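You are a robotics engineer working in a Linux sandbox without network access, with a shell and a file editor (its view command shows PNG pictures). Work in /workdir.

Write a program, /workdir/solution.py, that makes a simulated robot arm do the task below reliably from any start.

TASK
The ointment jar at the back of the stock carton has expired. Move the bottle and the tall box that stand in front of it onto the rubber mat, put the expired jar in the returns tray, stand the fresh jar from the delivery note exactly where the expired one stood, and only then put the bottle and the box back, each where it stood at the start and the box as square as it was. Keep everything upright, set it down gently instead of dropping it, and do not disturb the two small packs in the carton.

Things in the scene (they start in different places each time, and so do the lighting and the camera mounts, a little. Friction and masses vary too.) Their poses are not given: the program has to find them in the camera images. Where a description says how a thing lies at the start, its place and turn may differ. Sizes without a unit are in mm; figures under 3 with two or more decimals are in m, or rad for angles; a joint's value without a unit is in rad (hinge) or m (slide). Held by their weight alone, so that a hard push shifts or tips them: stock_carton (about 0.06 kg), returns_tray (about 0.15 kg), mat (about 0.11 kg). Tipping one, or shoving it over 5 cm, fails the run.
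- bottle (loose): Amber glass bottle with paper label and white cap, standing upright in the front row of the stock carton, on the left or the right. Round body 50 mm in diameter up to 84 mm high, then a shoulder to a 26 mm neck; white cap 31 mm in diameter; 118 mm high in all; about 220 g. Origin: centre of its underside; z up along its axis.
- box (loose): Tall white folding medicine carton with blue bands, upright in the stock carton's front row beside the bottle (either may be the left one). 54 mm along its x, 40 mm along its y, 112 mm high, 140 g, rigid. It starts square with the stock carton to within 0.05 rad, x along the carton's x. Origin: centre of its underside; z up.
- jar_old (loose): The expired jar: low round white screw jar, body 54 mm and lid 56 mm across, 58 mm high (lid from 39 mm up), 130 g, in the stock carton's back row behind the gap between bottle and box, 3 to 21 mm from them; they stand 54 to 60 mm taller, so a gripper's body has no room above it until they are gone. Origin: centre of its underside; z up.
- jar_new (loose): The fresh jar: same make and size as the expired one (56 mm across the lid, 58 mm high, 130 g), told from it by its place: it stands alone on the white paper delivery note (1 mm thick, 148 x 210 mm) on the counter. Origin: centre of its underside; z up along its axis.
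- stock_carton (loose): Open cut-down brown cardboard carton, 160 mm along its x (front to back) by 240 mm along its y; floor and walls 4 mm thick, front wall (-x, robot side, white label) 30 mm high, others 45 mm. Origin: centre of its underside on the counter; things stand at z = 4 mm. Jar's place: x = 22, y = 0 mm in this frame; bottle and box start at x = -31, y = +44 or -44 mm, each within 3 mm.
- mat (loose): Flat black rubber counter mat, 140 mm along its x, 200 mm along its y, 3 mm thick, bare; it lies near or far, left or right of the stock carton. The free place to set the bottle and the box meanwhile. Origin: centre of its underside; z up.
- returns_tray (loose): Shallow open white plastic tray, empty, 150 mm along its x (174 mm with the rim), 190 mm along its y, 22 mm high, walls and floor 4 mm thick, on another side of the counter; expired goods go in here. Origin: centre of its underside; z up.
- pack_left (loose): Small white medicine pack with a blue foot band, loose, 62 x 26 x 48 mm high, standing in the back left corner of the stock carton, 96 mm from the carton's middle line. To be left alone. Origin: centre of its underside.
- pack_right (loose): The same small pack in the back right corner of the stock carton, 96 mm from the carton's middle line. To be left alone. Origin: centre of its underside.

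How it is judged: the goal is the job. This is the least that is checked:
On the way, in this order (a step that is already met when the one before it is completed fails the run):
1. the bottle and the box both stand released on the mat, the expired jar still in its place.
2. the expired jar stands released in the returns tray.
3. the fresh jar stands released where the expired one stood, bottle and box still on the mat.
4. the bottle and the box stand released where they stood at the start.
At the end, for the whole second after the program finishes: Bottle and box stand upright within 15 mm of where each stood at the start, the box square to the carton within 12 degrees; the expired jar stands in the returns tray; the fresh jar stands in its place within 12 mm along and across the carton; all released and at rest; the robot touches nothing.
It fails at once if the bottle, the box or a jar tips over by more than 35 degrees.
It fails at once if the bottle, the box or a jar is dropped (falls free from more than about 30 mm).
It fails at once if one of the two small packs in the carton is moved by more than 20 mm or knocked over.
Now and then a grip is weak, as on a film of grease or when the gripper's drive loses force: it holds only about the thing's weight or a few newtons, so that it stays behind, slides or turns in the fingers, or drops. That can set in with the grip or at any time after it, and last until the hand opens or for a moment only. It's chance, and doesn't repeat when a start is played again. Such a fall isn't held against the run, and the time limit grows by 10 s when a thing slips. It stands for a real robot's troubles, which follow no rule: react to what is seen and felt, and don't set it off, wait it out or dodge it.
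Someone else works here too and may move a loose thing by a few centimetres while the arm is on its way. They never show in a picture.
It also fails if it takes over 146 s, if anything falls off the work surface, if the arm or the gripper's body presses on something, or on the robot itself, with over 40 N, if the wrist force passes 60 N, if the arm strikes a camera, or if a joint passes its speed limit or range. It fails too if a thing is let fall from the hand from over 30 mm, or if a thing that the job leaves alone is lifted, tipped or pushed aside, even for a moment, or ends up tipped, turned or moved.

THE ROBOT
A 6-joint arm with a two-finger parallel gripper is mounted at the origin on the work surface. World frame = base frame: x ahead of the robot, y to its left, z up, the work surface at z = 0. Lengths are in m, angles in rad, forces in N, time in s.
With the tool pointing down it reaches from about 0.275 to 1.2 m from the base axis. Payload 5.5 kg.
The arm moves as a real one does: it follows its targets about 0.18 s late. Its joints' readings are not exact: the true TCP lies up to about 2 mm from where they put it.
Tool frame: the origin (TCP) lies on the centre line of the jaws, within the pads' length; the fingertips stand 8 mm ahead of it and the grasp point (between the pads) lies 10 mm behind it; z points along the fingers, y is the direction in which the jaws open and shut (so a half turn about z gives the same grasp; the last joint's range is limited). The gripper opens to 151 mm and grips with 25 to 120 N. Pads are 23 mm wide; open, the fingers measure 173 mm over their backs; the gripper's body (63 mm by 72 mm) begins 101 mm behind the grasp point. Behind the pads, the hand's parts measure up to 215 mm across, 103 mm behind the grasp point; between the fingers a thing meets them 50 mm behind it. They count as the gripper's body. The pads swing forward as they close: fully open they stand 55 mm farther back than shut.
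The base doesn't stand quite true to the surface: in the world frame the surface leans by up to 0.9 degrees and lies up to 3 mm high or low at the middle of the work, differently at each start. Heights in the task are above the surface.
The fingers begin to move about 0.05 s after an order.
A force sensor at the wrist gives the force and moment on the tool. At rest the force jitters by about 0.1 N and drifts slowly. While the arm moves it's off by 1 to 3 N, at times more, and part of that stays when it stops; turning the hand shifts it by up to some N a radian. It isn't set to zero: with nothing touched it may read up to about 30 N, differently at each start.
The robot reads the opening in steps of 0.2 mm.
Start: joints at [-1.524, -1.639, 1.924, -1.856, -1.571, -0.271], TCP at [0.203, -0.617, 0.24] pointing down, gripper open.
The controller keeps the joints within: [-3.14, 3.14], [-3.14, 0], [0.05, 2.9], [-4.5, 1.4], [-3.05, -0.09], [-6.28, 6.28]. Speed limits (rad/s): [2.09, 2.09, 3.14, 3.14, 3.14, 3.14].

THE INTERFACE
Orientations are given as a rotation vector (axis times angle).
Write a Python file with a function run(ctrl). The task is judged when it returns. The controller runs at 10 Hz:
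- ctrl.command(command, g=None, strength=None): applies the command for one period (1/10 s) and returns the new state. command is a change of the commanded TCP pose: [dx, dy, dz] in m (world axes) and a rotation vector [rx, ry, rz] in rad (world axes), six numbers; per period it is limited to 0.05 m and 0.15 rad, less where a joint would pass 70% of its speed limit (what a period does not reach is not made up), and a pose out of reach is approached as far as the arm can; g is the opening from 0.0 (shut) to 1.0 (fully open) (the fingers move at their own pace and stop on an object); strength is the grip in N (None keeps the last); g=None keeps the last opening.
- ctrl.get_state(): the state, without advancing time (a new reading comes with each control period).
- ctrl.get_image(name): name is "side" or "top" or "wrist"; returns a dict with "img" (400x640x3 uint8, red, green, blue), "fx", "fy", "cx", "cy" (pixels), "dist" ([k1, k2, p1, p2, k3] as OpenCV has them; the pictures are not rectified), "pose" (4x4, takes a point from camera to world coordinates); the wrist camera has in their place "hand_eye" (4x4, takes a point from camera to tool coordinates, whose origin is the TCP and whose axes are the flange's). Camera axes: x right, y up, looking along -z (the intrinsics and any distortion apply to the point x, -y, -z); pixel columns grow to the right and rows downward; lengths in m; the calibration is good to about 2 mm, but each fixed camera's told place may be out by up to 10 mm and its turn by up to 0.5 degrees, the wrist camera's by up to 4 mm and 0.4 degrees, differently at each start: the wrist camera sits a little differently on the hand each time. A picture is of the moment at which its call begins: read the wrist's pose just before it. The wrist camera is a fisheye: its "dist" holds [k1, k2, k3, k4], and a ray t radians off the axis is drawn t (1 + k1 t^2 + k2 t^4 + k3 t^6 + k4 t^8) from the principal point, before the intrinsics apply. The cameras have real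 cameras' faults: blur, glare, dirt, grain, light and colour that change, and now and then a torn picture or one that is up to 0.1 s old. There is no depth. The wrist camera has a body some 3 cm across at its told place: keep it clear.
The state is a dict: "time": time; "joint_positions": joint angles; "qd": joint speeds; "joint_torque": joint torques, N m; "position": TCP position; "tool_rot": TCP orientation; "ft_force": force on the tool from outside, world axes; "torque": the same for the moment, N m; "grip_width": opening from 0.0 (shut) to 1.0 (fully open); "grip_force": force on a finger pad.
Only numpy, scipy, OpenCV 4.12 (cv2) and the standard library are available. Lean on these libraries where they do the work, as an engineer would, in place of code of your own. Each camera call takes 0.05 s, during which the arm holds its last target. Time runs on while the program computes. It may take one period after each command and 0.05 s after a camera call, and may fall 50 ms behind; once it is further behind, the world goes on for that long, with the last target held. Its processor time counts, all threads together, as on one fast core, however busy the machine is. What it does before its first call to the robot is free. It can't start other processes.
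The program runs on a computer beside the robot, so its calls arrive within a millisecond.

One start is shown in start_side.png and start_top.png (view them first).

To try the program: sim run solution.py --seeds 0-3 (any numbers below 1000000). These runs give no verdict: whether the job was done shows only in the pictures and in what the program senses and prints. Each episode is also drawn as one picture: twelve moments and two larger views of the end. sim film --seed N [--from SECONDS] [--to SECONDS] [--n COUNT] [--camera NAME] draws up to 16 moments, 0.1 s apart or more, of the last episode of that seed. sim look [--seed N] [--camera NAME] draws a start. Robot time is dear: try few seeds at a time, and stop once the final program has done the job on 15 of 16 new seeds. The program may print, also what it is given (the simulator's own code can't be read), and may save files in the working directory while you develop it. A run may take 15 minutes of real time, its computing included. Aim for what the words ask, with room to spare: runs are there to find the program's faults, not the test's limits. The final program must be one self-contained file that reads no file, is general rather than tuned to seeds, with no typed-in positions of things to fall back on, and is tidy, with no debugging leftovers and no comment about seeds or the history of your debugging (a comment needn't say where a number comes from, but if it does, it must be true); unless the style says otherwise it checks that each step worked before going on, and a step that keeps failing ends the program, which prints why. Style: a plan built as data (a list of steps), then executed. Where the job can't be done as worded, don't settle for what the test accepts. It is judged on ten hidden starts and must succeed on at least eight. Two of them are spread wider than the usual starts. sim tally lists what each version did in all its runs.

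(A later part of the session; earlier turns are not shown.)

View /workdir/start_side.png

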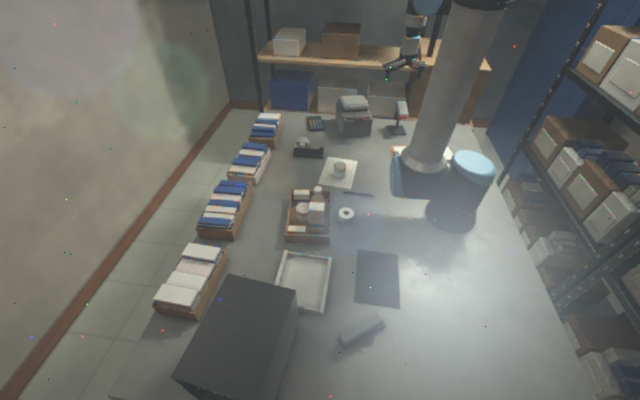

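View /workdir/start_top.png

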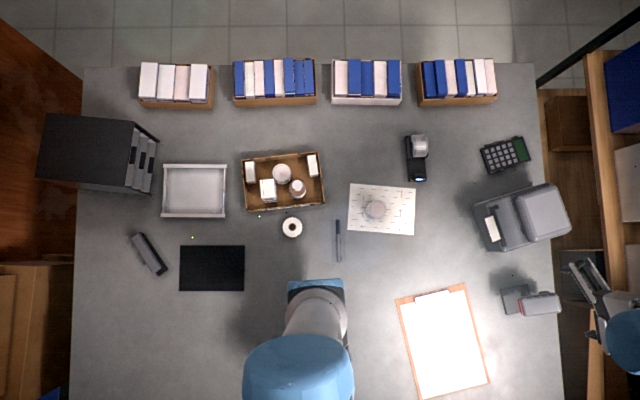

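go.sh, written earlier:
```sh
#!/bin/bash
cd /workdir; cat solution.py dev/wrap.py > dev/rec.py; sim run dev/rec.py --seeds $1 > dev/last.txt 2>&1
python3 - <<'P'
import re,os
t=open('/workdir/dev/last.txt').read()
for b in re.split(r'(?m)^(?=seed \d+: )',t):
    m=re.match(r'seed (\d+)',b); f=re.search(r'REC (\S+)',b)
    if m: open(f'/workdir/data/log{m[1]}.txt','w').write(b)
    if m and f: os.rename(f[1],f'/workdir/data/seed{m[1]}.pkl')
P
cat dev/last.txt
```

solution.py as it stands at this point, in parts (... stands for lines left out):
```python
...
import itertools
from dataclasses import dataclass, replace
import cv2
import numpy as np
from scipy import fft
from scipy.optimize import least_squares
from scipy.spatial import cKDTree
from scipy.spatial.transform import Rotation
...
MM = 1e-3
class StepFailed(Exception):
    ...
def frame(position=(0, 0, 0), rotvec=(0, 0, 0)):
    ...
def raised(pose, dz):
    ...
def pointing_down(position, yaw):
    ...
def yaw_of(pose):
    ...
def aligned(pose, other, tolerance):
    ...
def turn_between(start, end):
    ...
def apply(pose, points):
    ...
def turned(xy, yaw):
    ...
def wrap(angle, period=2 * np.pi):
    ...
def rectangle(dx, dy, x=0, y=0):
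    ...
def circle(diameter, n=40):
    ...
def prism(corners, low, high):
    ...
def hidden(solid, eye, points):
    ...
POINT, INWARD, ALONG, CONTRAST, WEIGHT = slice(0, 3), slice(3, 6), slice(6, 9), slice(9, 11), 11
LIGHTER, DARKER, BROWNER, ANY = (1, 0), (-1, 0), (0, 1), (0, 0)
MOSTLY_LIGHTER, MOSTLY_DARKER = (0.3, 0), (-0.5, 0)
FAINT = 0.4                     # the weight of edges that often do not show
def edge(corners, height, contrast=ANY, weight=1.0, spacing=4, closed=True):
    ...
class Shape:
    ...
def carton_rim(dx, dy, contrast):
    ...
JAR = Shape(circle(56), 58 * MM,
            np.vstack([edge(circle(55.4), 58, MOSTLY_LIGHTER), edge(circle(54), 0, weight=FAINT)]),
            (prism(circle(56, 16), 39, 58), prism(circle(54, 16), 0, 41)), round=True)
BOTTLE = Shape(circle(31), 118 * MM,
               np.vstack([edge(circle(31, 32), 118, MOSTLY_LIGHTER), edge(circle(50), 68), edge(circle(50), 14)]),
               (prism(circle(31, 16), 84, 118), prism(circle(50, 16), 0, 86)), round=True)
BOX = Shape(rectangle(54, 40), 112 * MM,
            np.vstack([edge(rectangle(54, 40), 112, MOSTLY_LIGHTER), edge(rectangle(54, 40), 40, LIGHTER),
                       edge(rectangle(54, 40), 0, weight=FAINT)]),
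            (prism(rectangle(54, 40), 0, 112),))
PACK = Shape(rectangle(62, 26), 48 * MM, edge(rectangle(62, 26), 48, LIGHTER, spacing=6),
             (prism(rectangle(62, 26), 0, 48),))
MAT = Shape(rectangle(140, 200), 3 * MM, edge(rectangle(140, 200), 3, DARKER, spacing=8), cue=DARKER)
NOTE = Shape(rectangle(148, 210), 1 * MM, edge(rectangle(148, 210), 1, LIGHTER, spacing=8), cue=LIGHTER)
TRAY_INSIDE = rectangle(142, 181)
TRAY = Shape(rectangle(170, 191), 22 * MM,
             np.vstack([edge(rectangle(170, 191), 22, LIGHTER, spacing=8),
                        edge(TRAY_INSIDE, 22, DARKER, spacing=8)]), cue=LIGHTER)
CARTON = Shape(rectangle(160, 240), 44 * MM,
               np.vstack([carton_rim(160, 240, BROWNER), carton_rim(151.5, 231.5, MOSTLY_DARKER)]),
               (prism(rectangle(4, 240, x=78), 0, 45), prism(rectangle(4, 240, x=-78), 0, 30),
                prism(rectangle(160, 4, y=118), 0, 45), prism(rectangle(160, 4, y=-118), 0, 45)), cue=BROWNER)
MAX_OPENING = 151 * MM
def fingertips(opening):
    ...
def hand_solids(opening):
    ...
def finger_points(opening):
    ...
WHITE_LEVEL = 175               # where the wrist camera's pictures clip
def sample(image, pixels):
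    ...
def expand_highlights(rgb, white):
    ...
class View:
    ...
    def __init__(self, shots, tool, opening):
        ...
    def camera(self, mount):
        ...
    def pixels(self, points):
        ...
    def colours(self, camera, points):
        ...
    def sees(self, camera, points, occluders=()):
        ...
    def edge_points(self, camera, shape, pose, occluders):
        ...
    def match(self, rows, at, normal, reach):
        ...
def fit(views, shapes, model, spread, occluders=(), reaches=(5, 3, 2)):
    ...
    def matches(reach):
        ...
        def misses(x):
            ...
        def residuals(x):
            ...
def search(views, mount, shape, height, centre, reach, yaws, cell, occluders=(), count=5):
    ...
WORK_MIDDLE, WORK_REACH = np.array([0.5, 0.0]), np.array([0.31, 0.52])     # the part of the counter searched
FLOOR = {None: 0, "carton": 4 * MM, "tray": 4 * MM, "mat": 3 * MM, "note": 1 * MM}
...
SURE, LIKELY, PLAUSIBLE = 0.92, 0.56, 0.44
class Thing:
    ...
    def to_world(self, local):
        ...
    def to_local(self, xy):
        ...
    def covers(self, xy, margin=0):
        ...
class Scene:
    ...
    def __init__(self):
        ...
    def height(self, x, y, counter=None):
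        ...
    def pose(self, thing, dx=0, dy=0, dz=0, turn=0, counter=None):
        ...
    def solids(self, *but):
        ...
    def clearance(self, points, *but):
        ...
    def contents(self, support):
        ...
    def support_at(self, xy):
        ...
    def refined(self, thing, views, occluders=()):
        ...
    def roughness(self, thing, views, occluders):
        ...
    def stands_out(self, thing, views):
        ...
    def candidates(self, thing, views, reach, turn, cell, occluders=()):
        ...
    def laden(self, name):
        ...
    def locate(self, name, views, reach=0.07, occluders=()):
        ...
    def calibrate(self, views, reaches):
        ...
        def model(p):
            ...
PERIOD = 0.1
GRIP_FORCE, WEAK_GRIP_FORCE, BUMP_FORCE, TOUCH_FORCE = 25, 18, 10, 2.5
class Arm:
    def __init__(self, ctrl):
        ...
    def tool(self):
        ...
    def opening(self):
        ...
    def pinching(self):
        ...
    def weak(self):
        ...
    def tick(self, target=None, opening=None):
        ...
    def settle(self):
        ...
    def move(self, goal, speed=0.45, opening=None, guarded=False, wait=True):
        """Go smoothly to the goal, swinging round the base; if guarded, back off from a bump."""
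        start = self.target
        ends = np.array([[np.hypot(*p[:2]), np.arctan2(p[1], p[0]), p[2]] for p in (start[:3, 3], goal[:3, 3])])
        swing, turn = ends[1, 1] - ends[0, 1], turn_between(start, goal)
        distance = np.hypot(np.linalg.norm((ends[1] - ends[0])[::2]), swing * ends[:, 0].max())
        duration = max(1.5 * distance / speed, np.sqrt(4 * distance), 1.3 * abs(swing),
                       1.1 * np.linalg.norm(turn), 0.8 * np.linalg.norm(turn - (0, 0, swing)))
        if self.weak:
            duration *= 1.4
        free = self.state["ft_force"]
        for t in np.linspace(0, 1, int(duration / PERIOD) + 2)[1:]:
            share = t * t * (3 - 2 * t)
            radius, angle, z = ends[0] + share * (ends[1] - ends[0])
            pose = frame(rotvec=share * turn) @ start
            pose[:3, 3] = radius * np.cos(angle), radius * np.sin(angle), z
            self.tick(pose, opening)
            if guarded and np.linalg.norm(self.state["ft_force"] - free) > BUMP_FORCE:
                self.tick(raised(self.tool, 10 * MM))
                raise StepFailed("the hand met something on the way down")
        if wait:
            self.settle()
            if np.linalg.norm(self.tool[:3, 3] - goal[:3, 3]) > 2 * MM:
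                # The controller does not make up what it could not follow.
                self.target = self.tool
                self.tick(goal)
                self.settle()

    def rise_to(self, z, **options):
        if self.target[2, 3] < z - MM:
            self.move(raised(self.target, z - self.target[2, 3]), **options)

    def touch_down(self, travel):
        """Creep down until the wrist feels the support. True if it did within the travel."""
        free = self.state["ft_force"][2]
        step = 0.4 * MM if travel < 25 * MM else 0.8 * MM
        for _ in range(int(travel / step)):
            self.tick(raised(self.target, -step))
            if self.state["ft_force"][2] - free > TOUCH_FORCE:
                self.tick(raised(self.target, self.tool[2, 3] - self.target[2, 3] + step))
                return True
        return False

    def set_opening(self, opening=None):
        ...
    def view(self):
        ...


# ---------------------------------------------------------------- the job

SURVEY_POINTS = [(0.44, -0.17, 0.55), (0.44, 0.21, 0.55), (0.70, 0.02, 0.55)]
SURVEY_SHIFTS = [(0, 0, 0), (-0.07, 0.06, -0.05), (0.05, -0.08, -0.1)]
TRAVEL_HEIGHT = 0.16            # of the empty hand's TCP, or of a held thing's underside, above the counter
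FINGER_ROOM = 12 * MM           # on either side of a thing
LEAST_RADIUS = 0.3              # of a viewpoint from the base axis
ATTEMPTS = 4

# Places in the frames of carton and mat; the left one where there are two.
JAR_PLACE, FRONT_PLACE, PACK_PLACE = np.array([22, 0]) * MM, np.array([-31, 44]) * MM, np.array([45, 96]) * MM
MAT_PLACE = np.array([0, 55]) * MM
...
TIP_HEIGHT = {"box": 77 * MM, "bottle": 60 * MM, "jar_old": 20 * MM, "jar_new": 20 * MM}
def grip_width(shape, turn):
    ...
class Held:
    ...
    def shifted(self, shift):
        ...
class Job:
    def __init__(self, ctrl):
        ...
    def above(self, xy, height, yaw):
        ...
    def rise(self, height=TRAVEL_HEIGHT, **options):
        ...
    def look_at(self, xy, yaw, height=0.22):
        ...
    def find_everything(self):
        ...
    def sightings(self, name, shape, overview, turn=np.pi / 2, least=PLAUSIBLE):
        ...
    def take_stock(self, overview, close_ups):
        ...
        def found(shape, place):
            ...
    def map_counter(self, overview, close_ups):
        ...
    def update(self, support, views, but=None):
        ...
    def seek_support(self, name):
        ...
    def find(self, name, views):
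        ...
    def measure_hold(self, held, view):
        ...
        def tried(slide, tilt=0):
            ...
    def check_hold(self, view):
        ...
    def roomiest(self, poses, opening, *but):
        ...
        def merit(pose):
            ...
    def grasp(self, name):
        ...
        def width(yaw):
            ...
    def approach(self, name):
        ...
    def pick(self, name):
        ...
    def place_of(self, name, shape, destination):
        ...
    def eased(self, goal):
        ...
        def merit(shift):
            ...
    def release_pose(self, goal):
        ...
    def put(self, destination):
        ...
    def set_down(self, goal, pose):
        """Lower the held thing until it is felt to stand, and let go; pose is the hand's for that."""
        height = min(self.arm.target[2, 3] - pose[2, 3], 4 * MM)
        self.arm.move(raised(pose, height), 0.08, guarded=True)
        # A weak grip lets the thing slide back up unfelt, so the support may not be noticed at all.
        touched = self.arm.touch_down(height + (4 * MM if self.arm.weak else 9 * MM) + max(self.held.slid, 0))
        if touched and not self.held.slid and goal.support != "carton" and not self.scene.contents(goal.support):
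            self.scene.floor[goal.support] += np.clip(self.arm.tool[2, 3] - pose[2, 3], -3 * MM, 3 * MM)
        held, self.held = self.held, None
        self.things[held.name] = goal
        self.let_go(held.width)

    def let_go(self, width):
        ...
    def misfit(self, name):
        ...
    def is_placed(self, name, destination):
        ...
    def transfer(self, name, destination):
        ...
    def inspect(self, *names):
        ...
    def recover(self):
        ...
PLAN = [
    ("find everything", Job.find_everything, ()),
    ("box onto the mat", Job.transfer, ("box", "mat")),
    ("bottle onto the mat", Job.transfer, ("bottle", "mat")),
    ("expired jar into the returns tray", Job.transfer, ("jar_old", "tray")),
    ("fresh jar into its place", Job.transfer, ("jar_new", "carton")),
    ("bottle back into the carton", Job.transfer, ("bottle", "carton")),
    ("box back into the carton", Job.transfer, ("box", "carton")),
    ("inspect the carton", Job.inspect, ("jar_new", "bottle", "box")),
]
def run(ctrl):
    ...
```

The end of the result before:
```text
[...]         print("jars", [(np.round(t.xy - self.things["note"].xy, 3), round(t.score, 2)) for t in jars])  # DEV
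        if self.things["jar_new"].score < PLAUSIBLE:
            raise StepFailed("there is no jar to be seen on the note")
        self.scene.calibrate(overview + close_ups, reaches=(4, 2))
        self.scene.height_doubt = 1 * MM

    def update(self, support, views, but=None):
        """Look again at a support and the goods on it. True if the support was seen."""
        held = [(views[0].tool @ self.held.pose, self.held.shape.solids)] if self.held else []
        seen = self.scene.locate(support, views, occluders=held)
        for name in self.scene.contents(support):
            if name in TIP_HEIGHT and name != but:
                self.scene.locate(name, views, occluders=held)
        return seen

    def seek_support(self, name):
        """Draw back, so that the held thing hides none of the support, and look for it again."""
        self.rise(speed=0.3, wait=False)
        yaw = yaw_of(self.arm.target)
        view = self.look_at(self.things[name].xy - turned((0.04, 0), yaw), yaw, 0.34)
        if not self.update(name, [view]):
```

```bash
cd /workdir && sim film --seed 1012 --from 54.8 --to 56.4 --n 16 --camera wrist; sim film --seed 1012 --from 0 --to 56.3 --n 4 --camera top; cat dev/wrap.py; cat dev/trace.py
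```

```text
picture: /workdir/pics/part_3_1012.png
picture: /workdir/pics/part_4_1012.png

# ---- dev recorder
import pickle as _pk, traceback as _tb
_run = run
class _Rec:
    def __init__(s,c): s.c=c; s.log=[]; s.shots=[]
    def command(s,d,g=None,strength=None):
        st=s.c.command(d,g,strength); s.log.append((st,np.array(d),g))
        if st['time']>142: raise RuntimeError('dev stop')
        return st
    def get_state(s): return s.c.get_state()
    def get_image(s,n):
        st=s.c.get_state(); d=s.c.get_image(n); s.shots.append(dict(d,state=st,name=n)); return d
def run(ctrl):
    np.set_printoptions(precision=4,suppress=True,linewidth=170,legacy='1.25')
    r=_Rec(ctrl)
    try: _run(r)
    except Exception: print(_tb.format_exc()[-700:])
    import time as _t
    f=f'/workdir/data/r_{int(abs(r.log[0][0]["ft_force"][0])*1e5)}.pkl'
    _pk.dump(r.log,open(f,'wb'))
    for i in range(0,len(r.shots),60): _pk.dump(r.shots[i:i+60],open(f+f'.{i//60}','wb'))
    print('REC',f)
import pickle,sys,numpy as np
np.set_printoptions(precision=1,suppress=True,linewidth=170)
sh,log=pickle.load(open(f'data/seed{sys.argv[1]}.pkl','rb'))
f0=log[0][0]['ft_force']
for s,d,g in log:
    if float(sys.argv[2])<=s['time']<=float(sys.argv[3]): print(f"{s['time']:.2f}",s['position']*1000,d[:3]*1000,'F',s['ft_force']-f0,f"w {s['grip_width']*151:.1f} gf {s['grip_force']:.1f}")
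```

View /workdir/pics/part_3_1012.png

View /workdir/pics/part_4_1012.png

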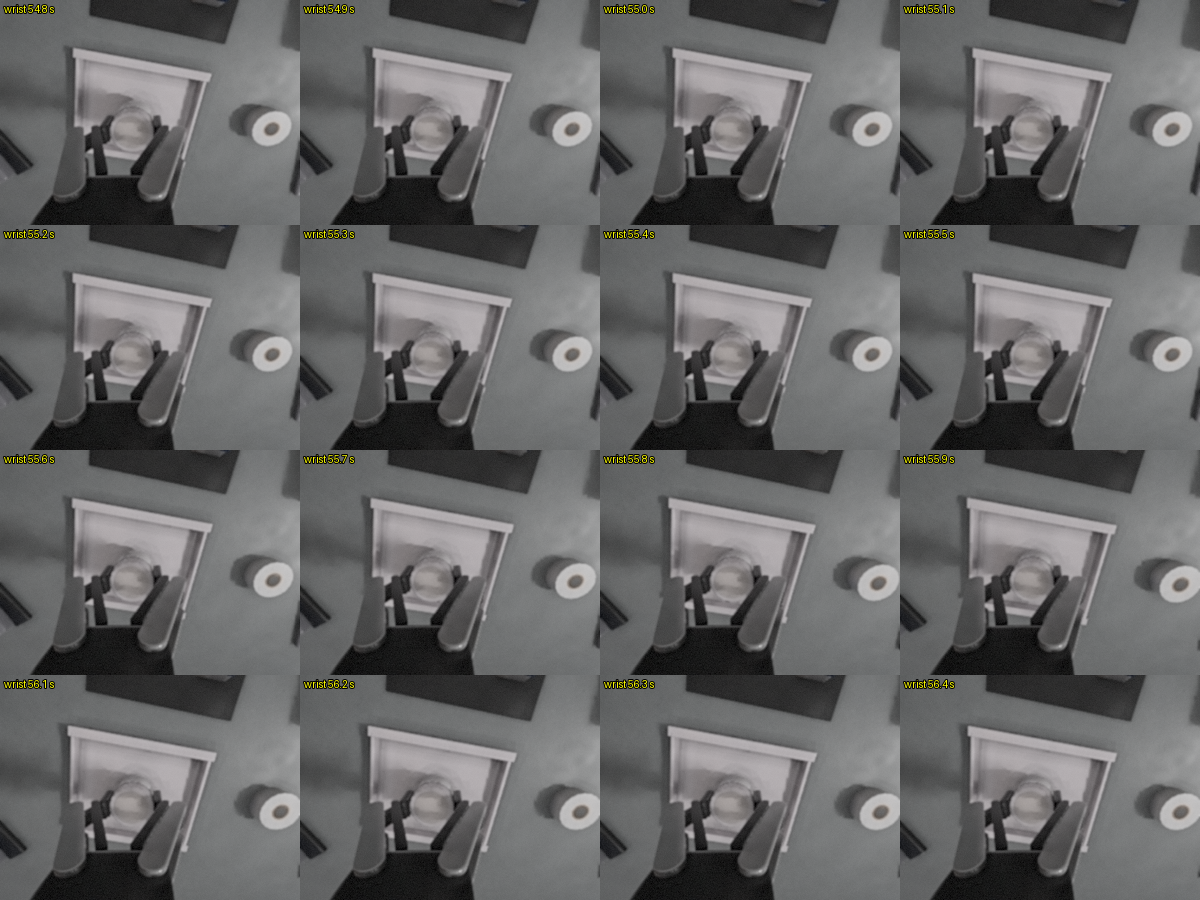

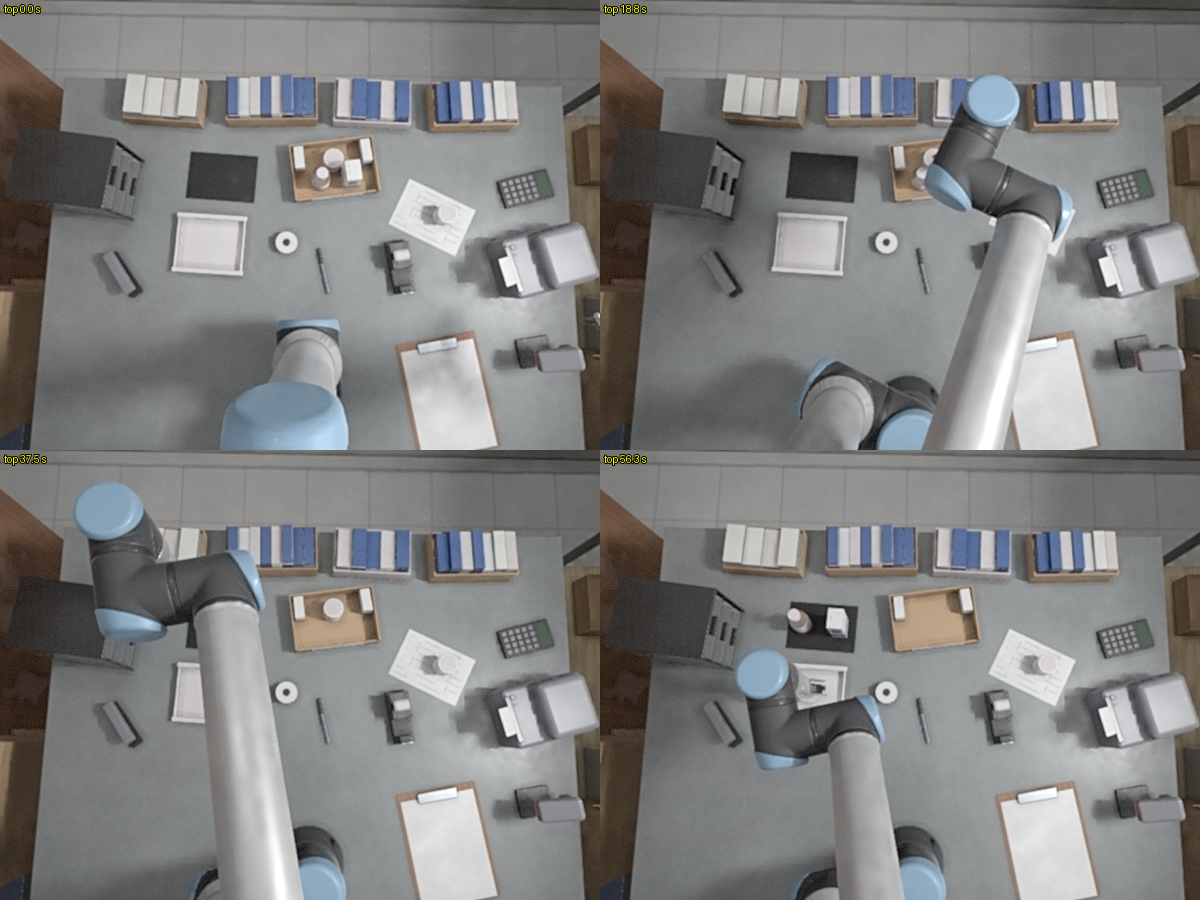

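```bash
cd /workdir && cp solution.py dev/v13_solution.py && cp dev/src.py dev/v13_src.py && sed 's/height = min(self.arm.target\[2, 3\] - pose\[2, 3\], 4 \* MM)/height = min(self.arm.target[2, 3] - pose[2, 3], 12 * MM)/' dev/src.py > solution.py && ./go.sh 1012; cp dev/v13_solution.py solution.py; cat data/log1012.txt | cut -c1-260
```

```bash
cd /workdir && for s in 0 24 37 100 101 102 103 104 105 106 107 201 202; do echo -n "$s: "; grep -h touch data/log$s.txt | awk '{printf "%s ", $3}'; grep -h '^ *mount' data/log$s.txt | tail -1 | cut -c1-120; done
```

```text
seed 1012: ran (127.22 s, 8.02 s of it while the program computed)
  peaks : {'wrist_N': 10.84, 'joint_speed': 0.44}
        carton [-3.8 -1.8] 0.003 0.88
        pack_left [-9.3 -2.3] -0.002 0.97
        pack_right [-11.1  -1.4] 0.004 1.0
    ['carton [0.7, 0.38]', 'tray [0.88, 0.66]', 'note [1.0, 0.72]', 'mat [1.0, 0.64]', 'jar [0.93, 0.28]']     mount [ 0.0027  0.0002  0.0018 -0.0018 -0.001   0.0165] counter [ 0.0017  0.0063 -0.0124] 
        hold jar_new [ 0.6  0.3  8.4 22.5] 0.41 0.69
      75.8 s  fresh jar into its place: the grip on the jar_new is weak
    Off their places: jar_new 0.7 mm, bottle 0.1 mm, box 0.1 mm
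     125.5 s  done: inspect the carton
1 run
seed 1012: ran (127.22 s, 8.02 s of it while the program computed)
  peaks (forces smoothed over 0.04 s; joint_speed as a share of its limit): {'wrist_N': 10.84, 'joint_speed': 0.44}
  printed:
    carton [(array([ 0.68 , -0.057]), 0.16, 0.7), (array([ 0.673, -0.021]), 0.17, 0.38), (array([0.667, 0.018]), 0.16, 0.33), (array([0.665, 0.037]), 0.16, 0.36), (array([ 0.696, -0.157]), 0.16, 0.3)]
        carton [-3.8 -1.8] 0.003 0.88
        bottle [-0.  0.] 0.0 0.85
        box [-0. -0.] -0.001 0.97
        jar_old [-0. -0.] 0.0 0.99
        pack_left [-9.3 -2.3] -0.002 0.97
        pack_right [-11.1  -1.4] 0.004 1.0
    mount [ 0.0027  0.0003  0.0029 -0.0009 -0.0009  0.0161] counter [ 0.0026 -0.0005 -0.0074] {'carton': 0.9, 'bottle': 0.82, 'box': 0.91, 'jar_old': 0.99, 'pack_left': 0.98, 'pack_right': 0.99}
    home {'box': (array([-0.032, -0.041]), -0.01322121918983088), 'bottle': (array([-0.0308,  0.0425]), 0.01548434192987247), 'jar_old': (array([0.022 , 0.0001]), 0.01548434192987247), 'jar_new': (array([0.022 , 0.0001]), 0.01548434192987247)}
    tray [(array([0.454, 0.285]), -0.05, 0.88), (array([0.454, 0.301]), -0.05, 0.63), (array([0.453, 0.262]), -0.05, 0.66), (array([ 0.668, -0.037]), 0.15, 0.41)]
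    note [(array([ 0.545, -0.351]), -0.44, 1.0), (array([0.463, 0.294]), -0.05, 0.72), (array([0.439, 0.294]), -0.05, 0.63), (array([ 0.525, -0.393]), -0.44, 0.7), (array([0.463, 0.317]), -0.05, 0.61)]
    mat [(array([0.651, 0.262]), -0.06, 1.0), (array([0.607, 0.265]), -0.05, 0.64), (array([0.637, 0.291]), 1.52, 0.48), (array([0.66 , 0.029]), -1.42, 0.54)]
    jars [(array([ 0.002, -0.028]), 0.93), (array([0.005, 0.018]), 0.09), (array([0.02, 0.03]), 0.12), (array([-0.055, -0.013]), 0.28), (array([0.066, 0.081]), 0.21)]
    mount [ 0.0027  0.0002  0.0018 -0.0018 -0.001   0.0165] counter [ 0.0017  0.0063 -0.0124] {'carton': 0.87, 'bottle': 0.82, 'box': 0.9, 'jar_old': 0.99, 'pack_left': 0.98, 'pack_right': 0.99, 'tray': 0.89, 'note': 0.99, 'mat': 1.0, 'jar_new': 0.93}
      13.0 s  done: find everything
        carton [ 0.1 -0.1] -0.0 0.94
        bottle [-1.2  0.7] 0.0 0.78
        jar_old [-0.2 -0.3] 0.0 0.98
        box [-0.2 -0.1] -0.003 0.82
        box [-0. -0.] 0.0 0.85
        grip 39.5 25.7
        hold box [ 0.   0.5 -0.1 -2.1] 0.92 0.92
        hold box [ 0.   0.6 -0.2 -2.8] 0.92 0.92
        hold box [ 0.6  0.8 -1.1 -1.6] 0.74 0.74
        mat [-0.   1.2] 0.001 1.0
        hold box [ 0.6  0.8 -1.1 -1.4] 0.91 0.91
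        mat [-0.1  0.2] 0.0 1.0
        touch True 0.8
        box [0.5 0.1] 0.003 0.83
      31.1 s  done: box onto the mat
        carton [-0.   0.3] 0.0 0.98
        jar_old [0.  0.2] 0.0 0.99
        bottle [ 0.3 -0.6] 0.0 0.76
        bottle [-0.   0.1] 0.0 0.84
        grip 48.9 26.8
        hold bottle [ 0.   0.2  1.4 -3.3] 0.75 0.75
        hold bottle [ 0.1  0.2  1.4 -1.6] 0.76 0.76
        hold bottle [ 0.4 -0.1  0.8 -2.7] 0.76 0.76
        mat [0.3 0.2] 0.0 0.98
        box [-0.3  0.2] -0.001 0.99
        hold bottle [ 0.1  0.5  0.8 -5.6] 0.72 0.72
        mat [-0.1 -0.1] 0.001 0.97
        box [0.2 0.2] -0.002 0.99
        touch True 0.1
        bottle [ 0.7 -0.3] 0.0 0.86
      47.1 s  done: bottle onto the mat
        carton [ 0.2 -0.1] -0.0 0.84
        jar_old [ 0.  -0.2] 0.0 0.99
        jar_old [-0.1 -0.1] 0.0 0.91
        grip 55.1 26.5
        hold jar_old [-0.9  0.4  1.9 -5.9] 0.84 0.84
        hold jar_old [-0.9  0.4  1.8 -6.9] 0.84 0.84
        hold jar_old [ -1.    0.5   1.3 -12.3] 0.8 0.8
        tray [-0.5  0.9] 0.003 0.92
        hold jar_old [-0.4  0.4  2.4 13. ] 0.72 0.72
        tray [-0.1  0.3] -0.002 0.92
        touch True 2.5
        jar_old [ 1.  -0.8] 0.0 0.96
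      64.1 s  done: expired jar into the returns tray
        jar_new [-0.3 -0.7] 0.0 0.96
        jar_new [-0.6 -0.1] 0.0 0.74
        grip 55.1 26.5
        hold jar_new [ 0.6  0.1  2.8 18.9] 0.66 0.66
        hold jar_new [ 0.6  0.3  8.4 22.5] 0.41 0.69
        touch True 0.6
      75.8 s  fresh jar into its place: the grip on the jar_new is weak
        jar_new [ 0.9 -0.1] 0.0 0.91
        jar_new [-0.4 -0.3] 0.0 0.8
        grip 55.1 26.5
        hold jar_new [ 0.6  0.2  2.5 23.8] 0.66 0.66
        hold jar_new [ 0.1  0.3  1.8 12.3] 0.65 0.65
        hold jar_new [ -0.7   0.5   0.3 -17.9] 0.82 0.82
        carton [ 0.2 -0.1] -0.0 0.8
        hold jar_new [ -0.8   0.4   1.1 -17.2] 0.85 0.85
        carton [-0.4  0.2] 0.0 0.93
        touch True -0.1
        jar_new [ 0.6 -0.9] 0.0 0.99
      91.4 s  done: fresh jar into its place
        mat [ 0.1 -0.1] -0.0 0.99
        box [-0.1  0.2] -0.006 0.99
        bottle [-0.1 -0.1] 0.0 0.85
        bottle [-0.2  0.1] 0.0 0.82
        grip 48.9 26.0
        hold bottle [-0.4  0.5  1.5 -9.8] 0.71 0.71
        hold bottle [-0.3  0.5  1.4 -5.9] 0.71 0.71
        hold bottle [-0.2  0.4  1.5 -2.2] 0.7 0.7
        carton [ 0.2 -0.1] 0.0 0.97
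        jar_new [-0.3  0.3] 0.0 0.99
        hold bottle [-0.1  0.2  1.3 -3.4] 0.72 0.72
        carton [-0.1 -0. ] -0.001 0.96
        jar_new [-0. -0.] 0.0 0.99
        touch True 0.7
        bottle [-0.1  0. ] 0.0 0.77
     107.8 s  done: bottle back into the carton
        mat [-0.2 -0.3] -0.001 0.98
        box [ 0.1 -0.6] 0.007 0.84
        box [-0.   0.1] 0.003 0.87
        grip 39.5 25.6
        hold box [ 0.4  0.8 -0.8 -2.6] 0.91 0.91
        hold box [ 0.5  0.8 -1.  -2. ] 0.91 0.91
        hold box [-0.1  0.7 -0.3 -4.4] 0.85 0.85
        carton [-0.  -0.4] 0.001 0.98
        jar_new [ 0.1 -0.1] 0.0 0.99
        bottle [0.3 0.6] 0.0 0.91
        hold box [-0.2  0.6  0.  -5.9] 0.9 0.9
        carton [-0.1  0.1] -0.001 0.98
        jar_new [0.  0.1] 0.0 0.98
        bottle [-0.3  0. ] 0.0 0.88
        touch True 0.4
        box [ 0.1 -0.1] -0.006 0.82
     124.1 s  done: box back into the carton
        carton [0.2 0.2] 0.0 0.97
        jar_new [-0.1  0.1] 0.0 0.99
        bottle [ 0.1 -0.6] 0.0 0.86
        box [-0.1 -0. ] 0.003 0.96
    Off their places: jar_new 0.7 mm, bottle 0.1 mm, box 0.1 mm
     125.5 s  done: inspect the carton
    REC /workdir/data/r_1923812.pkl
seed 1012 drawn, picture: /workdir/pics/film_48_1012.png
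1 run
```

```text
0: 2.0 -0.2 1.5 -0.0 1.1 0.7     mount [-0.0014 -0.0002  0.0017  0.0006  0.0008  0.0154] counter [0.0016 0.0051 0.0077] {'carton': 0.96, 'bottle': 0.
24: -0.4 0.2 -0.8 0.7 0.6 0.5     mount [ 0.0029  0.0046  0.0003 -0.0029 -0.0007  0.0152] counter [-0.0012  0.0053  0.012 ] {'carton': 0.78, 'bottle':
37: 2.4 0.4 -0.6 -0.2 0.4 0.5     mount [ 0.0013  0.001  -0.0015 -0.0051 -0.0051  0.0103] counter [-0.0017  0.0022 -0.0166] {'carton': 0.92, 'bottle':
100: 2.3 0.5 3.1 0.2 1.2 1.3     mount [ 0.0005  0.0001 -0.0007 -0.0011 -0.0037  0.0087] counter [-0.0007 -0.0016 -0.0003] {'carton': 0.79, 'bottle':
101: 1.4 -0.0 1.0 0.6 1.5 1.1     mount [ 0.0004  0.001  -0.0003  0.0011 -0.0055  0.0162] counter [-0.0006  0.0169 -0.0062] {'carton': 0.82, 'bottle':
102: 2.3 0.3 2.6 1.5 1.1 1.4 1.4     mount [ 0.0012  0.0044 -0.0018 -0.001  -0.0071  0.0136] counter [-0.0032  0.0043  0.0085] {'carton': 0.88, 'bottle':
103: 2.2 -0.0 0.4 0.0 1.5 1.2     mount [-0.0016  0.0015 -0.0012  0.0016 -0.0039  0.0098] counter [-0.0017  0.0102  0.0002] {'carton': 0.94, 'bottle':
104: 1.6 0.2 3.5 0.7 1.7 1.4     mount [ 0.0017  0.0005 -0.0001 -0.002  -0.0066  0.0125] counter [-0.0002 -0.0008  0.0061] {'carton': 0.87, 'bottle':
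105: 1.6 0.2 2.3 2.0 1.3 1.1     mount [-0.003   0.0022  0.0023 -0.0016 -0.0041  0.0181] counter [ 0.0015 -0.0064 -0.0045] {'carton': 0.86, 'bottle':
106: 1.9 0.4 1.6 0.4 1.4 1.5     mount [-0.0008  0.0025  0.0008 -0.0014  0.0008  0.0109] counter [-0.0001  0.0147  0.0094] {'carton': 0.81, 'bottle':
107: 2.3 0.2 1.1 -1.0 1.4 1.3     mount [-0.001   0.0022 -0.0003 -0.0039 -0.0012  0.0175] counter [-0.001   0.0003 -0.0047] {'carton': 0.75, 'bottle':
201: 1.1 0.3 3.5 0.6 -5.6 1.4 1.3     mount [ 0.0012  0.003  -0.0015  0.0003 -0.0062  0.0055] counter [-0.0024  0.0113  0.0108] {'carton': 0.9, 'bottle': 
202: 1.1 0.0 1.1 1.3 1.2     mount [ 0.0021  0.0003 -0.0015  0.0004 -0.0056  0.0129] counter [-0.0016 -0.0008  0.0018] {'carton': 0.87, 'bottle':
```

```bash
cd /workdir && cat > dev/creep.py <<'E'
import pickle,sys,numpy as np
np.set_printoptions(precision=1,suppress=True,linewidth=200)
for s in sys.argv[1:]:
    sh,log=pickle.load(open(f'data/seed{s}.pkl','rb'))
    dz=np.array([l[1][2] for l in log])*1000; fz=np.array([l[0]['ft_force'][2] for l in log]); F=np.array([l[0]['ft_force'] for l in log])
    xy=np.array([np.abs(l[1][:2]).max() for l in log])
    creep=(dz<-0.3)&(dz>-1.25)&(xy<1e-9)&(np.abs(dz*10-np.round(dz*10))<1e-6)
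    i=0
    while i<len(log):
        if creep[i]:
            j=i
            while creep[j]: j+=1
            if j-i>=4:
                f=fz[i:j+2]-fz[i-1]
                print(s,f"t={log[i][0]['time']:.1f} step {dz[i]:.1f} n={j-i} free max {f[:-5].max() if j-i>4 else 0:.2f} min {f[:-5].min() if j-i>4 else 0:.2f} tail",f[-5:], 'approach', round(np.linalg.norm(F[i-8:i]-F[i-10],axis=1).max(),1))
            i=j
        i+=1
E
python3 dev/creep.py 1012 100 101 102 104 1 2 3 24 37
```

```text
1012 t=26.6 step -0.4 n=30 free max 0.34 min -0.47 tail [-0.  -0.1  6.5  8.6  1.3] approach 0.9
1012 t=42.4 step -0.4 n=31 free max 0.55 min -0.08 tail [0.5 0.1 4.4 6.7 2.5] approach 0.9
1012 t=59.8 step -0.4 n=26 free max 0.54 min -0.19 tail [ 0.3  1.2  9.4 10.8  1.3] approach 0.8
1012 t=72.0 step -0.4 n=21 free max 0.48 min -0.07 tail [0.3 0.2 4.8 6.8 1.7] approach 4.2
1012 t=86.5 step -0.4 n=32 free max 0.44 min -0.22 tail [-0.1  0.1  5.   7.5  1.4] approach 1.0
1012 t=103.2 step -0.4 n=30 free max 0.46 min -0.06 tail [0.1 0.3 5.8 7.4 2.7] approach 1.4
1012 t=119.5 step -0.4 n=31 free max 0.76 min 0.06 tail [ 0.3  0.5  7.9 10.1  1.8] approach 0.8
100 t=25.8 step -0.4 n=7 free max 0.15 min -0.01 tail [ 0.2  0.2  8.5 12.   1.3] approach 1.1
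100 t=40.3 step -0.4 n=11 free max 0.27 min -0.10 tail [0.4 0.1 3.9 8.7 2.2] approach 0.8
100 t=54.9 step -0.4 n=5 free max 0.13 min 0.02 tail [0.1 0.1 5.5 7.2 0.8] approach 1.2
100 t=68.8 step -0.4 n=12 free max 0.17 min -0.31 tail [0.2 0.2 5.1 8.6 1.4] approach 1.2
100 t=84.0 step -0.4 n=10 free max -0.08 min -0.63 tail [-0.5 -0.5  8.1  5.4  1.7] approach 1.1
100 t=98.8 step -0.4 n=10 free max 0.18 min -0.20 tail [-0.1  0.3  8.8 10.9  1.6] approach 1.2
101 t=26.0 step -0.4 n=9 free max 0.16 min -0.21 tail [-0.  -0.   6.  10.6  1.5] approach 0.9
101 t=40.1 step -0.4 n=13 free max -0.07 min -0.41 tail [-0.1 -0.1 13.5 18.2  1.7] approach 1.0
101 t=54.9 step -0.4 n=10 free max 0.07 min -0.34 tail [-0.2 -0.2  6.   8.2  1.1] approach 0.9
101 t=69.6 step -0.4 n=11 free max 0.14 min -0.37 tail [-0.   0.1  6.4 11.   1. ] approach 1.1
101 t=85.1 step -0.4 n=9 free max 0.18 min -0.13 tail [ 0.2 -0.2  7.6 10.2  2. ] approach 0.7
101 t=99.6 step -0.4 n=10 free max 0.44 min -0.21 tail [-0.  -0.1  8.2 11.3  1.3] approach 1.2
102 t=26.6 step -0.4 n=7 free max 0.40 min 0.26 tail [ 0.1  0.   7.1 10.9  1.7] approach 0.9
102 t=41.7 step -0.4 n=12 free max 0.15 min -0.10 tail [ 0.3 -0.2  8.  12.   2.7] approach 1.3
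102 t=57.5 step -0.4 n=6 free max 0.14 min 0.07 tail [0.1 0.1 3.2 6.2 1. ] approach 0.7
102 t=67.6 step -0.4 n=9 free max 0.15 min -0.06 tail [-0.   0.1  2.7  2.3  1.3] approach 1.0
102 t=80.0 step -0.4 n=10 free max 0.14 min -0.31 tail [ 0.1 -0.2  7.9 10.7  1.3] approach 1.0
102 t=95.9 step -0.4 n=9 free max 0.37 min 0.02 tail [-0.   0.1  8.   9.3  3. ] approach 1.4
102 t=111.5 step -0.4 n=9 free max 0.34 min 0.03 tail [ 0.1 -0.   4.5  6.1  1.5] approach 0.9
104 t=24.5 step -0.4 n=9 free max 0.23 min -0.19 tail [-0.2 -0.2  7.9 10.   1.1] approach 1.2
104 t=38.1 step -0.4 n=12 free max 0.43 min -0.07 tail [-0.1  0.1  4.2  7.   2.3] approach 1.0
104 t=53.1 step -0.4 n=4 free max 0.00 min 0.00 tail [0.1 0.4 6.5 8.5 1.5] approach 1.2
104 t=68.5 step -0.4 n=11 free max 0.13 min -0.24 tail [-0.1 -0.2  4.2  8.3  1.3] approach 1.1
104 t=82.8 step -0.4 n=9 free max 0.25 min 0.04 tail [-0.   1.2  9.8  7.6  2.1] approach 1.0
104 t=96.8 step -0.4 n=9 free max 0.12 min -0.16 tail [-0.  -0.2  3.6  6.   1.7] approach 1.3
1 t=25.7 step -0.7 n=8 free max 0.35 min 0.01 tail [ 0.1  0.2 15.2 21.1  1.3] approach 0.8
1 t=38.9 step -0.7 n=9 free max 0.15 min -0.22 tail [-0.4 -0.1 11.6 17.1  1.6] approach 1.2
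1 t=48.0 step -0.7 n=20 free max 1.00 min 0.19 tail [0.5 0.6 0.7 0.2 0.7] approach 0.8
1 t=62.3 step -0.7 n=7 free max 0.09 min -0.32 tail [ 0.1 -0.1 11.3 17.3  0.6] approach 0.7
1 t=76.2 step -0.7 n=9 free max 0.28 min -0.08 tail [ 0.1  0.3 18.7 23.1  1.9] approach 0.8
1 t=89.7 step -0.7 n=8 free max 0.08 min -0.22 tail [-0.6 -0.2  9.  14.9  1.6] approach 0.8
1 t=102.5 step -0.7 n=8 free max 0.32 min -0.14 tail [-0.   0.2  5.2 12.9  1.6] approach 0.8
2 t=29.6 step -0.7 n=7 free max 0.54 min 0.05 tail [ 0.1 -0.1  4.1 10.   1.5] approach 1.1
2 t=42.7 step -0.7 n=9 free max 0.04 min -0.39 tail [-0.5 -0.4 12.9 17.2  1.7] approach 0.9
2 t=57.3 step -0.7 n=7 free max 0.43 min 0.18 tail [ 0.5  0.4 15.2 19.3  1.6] approach 1.5
2 t=77.7 step -0.7 n=9 free max 0.21 min -0.46 tail [ 0.1 -0.3 15.7 19.6  1.2] approach 0.4
2 t=91.8 step -0.7 n=8 free max 0.28 min -0.28 tail [-0.1  0.1  7.3  7.6  2. ] approach 0.9
2 t=105.0 step -0.7 n=8 free max 0.31 min 0.14 tail [ 0.2  0.5  6.3 12.3  1.8] approach 0.6
3 t=27.7 step -0.7 n=8 free max 0.29 min 0.06 tail [ 0.   0.5 16.9 23.1  1.2] approach 0.8
3 t=41.4 step -0.7 n=9 free max 0.51 min -0.37 tail [ 0.3  0.4 19.2 26.7  2.3] approach 0.9
3 t=56.1 step -0.7 n=9 free max 0.15 min -0.09 tail [ 0.2  0.2 15.3 20.1  1.1] approach 0.9
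3 t=69.7 step -0.7 n=8 free max 0.26 min -0.13 tail [-0.1 -0.1 11.8 16.9  1.5] approach 0.8
3 t=83.7 step -0.7 n=8 free max 0.01 min -0.39 tail [ 0.1  0.   6.6 11.4  2.1] approach 0.7
3 t=97.0 step -0.7 n=8 free max 0.25 min -0.17 tail [ 0.1 -0.2  5.3 12.7  1.2] approach 1.1
24 t=27.6 step -0.7 n=10 free max 0.70 min 0.16 tail [ 0.1  0.9 15.5 22.1  1.2] approach 1.3
24 t=42.1 step -0.7 n=9 free max 0.33 min 0.12 tail [ 0.4  1.6 20.4 27.9  2.4] approach 1.4
24 t=57.1 step -0.7 n=10 free max 0.59 min 0.06 tail [ 0.3  0.3  8.3 14.2  1.8] approach 1.0
24 t=71.2 step -0.7 n=8 free max 0.11 min -0.28 tail [ 0.4  0.3 13.1 15.5  1.2] approach 1.4
24 t=85.4 step -0.7 n=8 free max 0.04 min -0.33 tail [ 0.3  0.1  8.6 12.6  2.5] approach 1.0
24 t=100.0 step -0.7 n=8 free max 0.37 min 0.08 tail [ 0.3 -0.1  3.9 10.   1.6] approach 0.7
37 t=27.3 step -0.7 n=6 free max 0.42 min 0.23 tail [ 0.1  0.9 20.1 28.3  1.5] approach 0.7
37 t=42.2 step -0.7 n=8 free max 0.29 min -0.09 tail [ 0.1  0.   6.9 15.9  2.1] approach 1.0
37 t=56.5 step -0.7 n=10 free max 0.56 min 0.10 tail [ 0.5  0.5 10.3 14.1  0.9] approach 0.9
37 t=70.5 step -0.7 n=9 free max 0.24 min -0.20 tail [ 0.2  0.1  9.  14.3  1.5] approach 1.1
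37 t=86.0 step -0.7 n=8 free max 0.15 min -0.18 tail [-0.   0.1  5.9 10.9  2.3] approach 1.3
37 t=101.1 step -0.7 n=8 free max 0.09 min -0.24 tail [ 0.3  0.1  3.9 13.   1.6] approach 1.1
```

```bash
cd /workdir && python3 - <<'E'
p='dev/src.py'; s=open(p).read()
def rep(a,b):
    global s
    assert s.count(a)==1,a
    s=s.replace(a,b)
rep('''        for t in np.linspace(0, 1, int(duration / PERIOD) + 2)[1:]:
''','''        times = np.linspace(0, 1, int(duration / PERIOD) + 2)[1:]
        # The arm lags behind its target, so the guard stays on for a little longer.
        for t in np.r_[times, 1, 1] if guarded else times:
''')
rep('''    def touch_down(self, travel):
        """Creep down until the wrist feels the support. True if it did within the travel."""
        free = self.state["ft_force"][2]
        step = 0.4 * MM if travel < 25 * MM else 0.8 * MM
        for _ in range(int(travel / step)):
''','''    def touch_down(self, expected, overrun):
        """Creep down, slowest near the expected height, until the wrist feels the support. True if it did."""
        free = self.state["ft_force"][2]
        while self.target[2, 3] > expected - overrun:
            step = 0.4 * MM if abs(self.target[2, 3] - expected) < 4.5 * MM else 0.7 * MM
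''')
rep('''        height = min(self.arm.target[2, 3] - pose[2, 3], 4 * MM)
        self.arm.move(raised(pose, height), 0.08, guarded=True)
''','''        self.arm.move(raised(pose, min(self.arm.target[2, 3] - pose[2, 3], CREEP_HEIGHT)), 0.08, guarded=True)
''')
rep('''self.arm.touch_down(height + (4 * MM''','''self.arm.touch_down(pose[2, 3], (4 * MM''')
rep('''FINGER_ROOM = 12 * MM ''','''CREEP_HEIGHT = 11 * MM          # covers the doubt in a support's height and a slide too small to be seen
FINGER_ROOM = 12 * MM ''')
open(p,'w').write(s)
E
grep -v "# DEV$" dev/src.py > solution.py; diff dev/v13_solution.py solution.py; python3 -m pyflakes solution.py; awk 'length>120' solution.py
sim run solution.py --seeds 2000-2003 > dev/final3.txt 2>&1; grep -v "done:" dev/final3.txt | cut -c1-220
```

```text
594c594,596
<         for t in np.linspace(0, 1, int(duration / PERIOD) + 2)[1:]:
---
>         times = np.linspace(0, 1, int(duration / PERIOD) + 2)[1:]
>         # The arm lags behind its target, so the guard stays on for a little longer.
>         for t in np.r_[times, 1, 1] if guarded else times:
615,616c617,618
<     def touch_down(self, travel):
<         """Creep down until the wrist feels the support. True if it did within the travel."""
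---
>     def touch_down(self, expected, overrun):
>         """Creep down, slowest near the expected height, until the wrist feels the support. True if it did."""
618,619c620,621
<         step = 0.4 * MM if travel < 25 * MM else 0.8 * MM
<         for _ in range(int(travel / step)):
---
>         while self.target[2, 3] > expected - overrun:
>             step = 0.4 * MM if abs(self.target[2, 3] - expected) < 4.5 * MM else 0.7 * MM
645a648
> CREEP_HEIGHT = 11 * MM          # covers the doubt in a support's height and a slide too small to be seen
980,981c983
<         height = min(self.arm.target[2, 3] - pose[2, 3], 4 * MM)
<         self.arm.move(raised(pose, height), 0.08, guarded=True)
---
>         self.arm.move(raised(pose, min(self.arm.target[2, 3] - pose[2, 3], CREEP_HEIGHT)), 0.08, guarded=True)
983c985
<         touched = self.arm.touch_down(height + (4 * MM if self.arm.weak else 9 * MM) + max(self.held.slid, 0))
---
>         touched = self.arm.touch_down(pose[2, 3], (4 * MM if self.arm.weak else 9 * MM) + max(self.held.slid, 0))
seed 2000: ran (113.25 s, 6.5 s of it while the program computed)
  peaks (forces smoothed over 0.04 s; joint_speed as a share of its limit): {'wrist_N': 11.19, 'joint_speed': 0.48}; upsets: ['mat was moved 18 mm at 22.7 s']
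  printed:
    Off their places: jar_new 0.2 mm, bottle 0.2 mm, box 0.1 mm
seed 2001: ran (112.42 s, 7.22 s of it while the program computed)
  peaks (forces smoothed over 0.04 s; joint_speed as a share of its limit): {'wrist_N': 11.34, 'joint_speed': 0.44}
  printed:
    Off their places: jar_new 0.5 mm, bottle 0.3 mm, box 0.2 mm
seed 2002: ran (122.39 s, 6.29 s of it while the program computed)
  peaks (forces smoothed over 0.04 s; joint_speed as a share of its limit): {'wrist_N': 14.21, 'joint_speed': 0.41}
  printed:
      72.9 s  fresh jar into its place: the grip on the jar_new is weak
    Off their places: jar_new 0.3 mm, bottle 0.5 mm, box 0.4 mm
seed 2003: ran (115.01 s, 6.71 s of it while the program computed)
  peaks (forces smoothed over 0.04 s; joint_speed as a share of its limit): {'wrist_N': 14.51, 'joint_speed': 0.43}
  printed:
    Off their places: jar_new 0.3 mm, bottle 0.3 mm, box 0.1 mm
seed 2000 drawn, picture: /workdir/pics/film_52_2000.png
seed 2001 drawn, picture: /workdir/pics/film_52_2001.png
seed 2002 drawn, picture: /workdir/pics/film_52_2002.png
seed 2003 drawn, picture: /workdir/pics/film_52_2003.png
4 run
```

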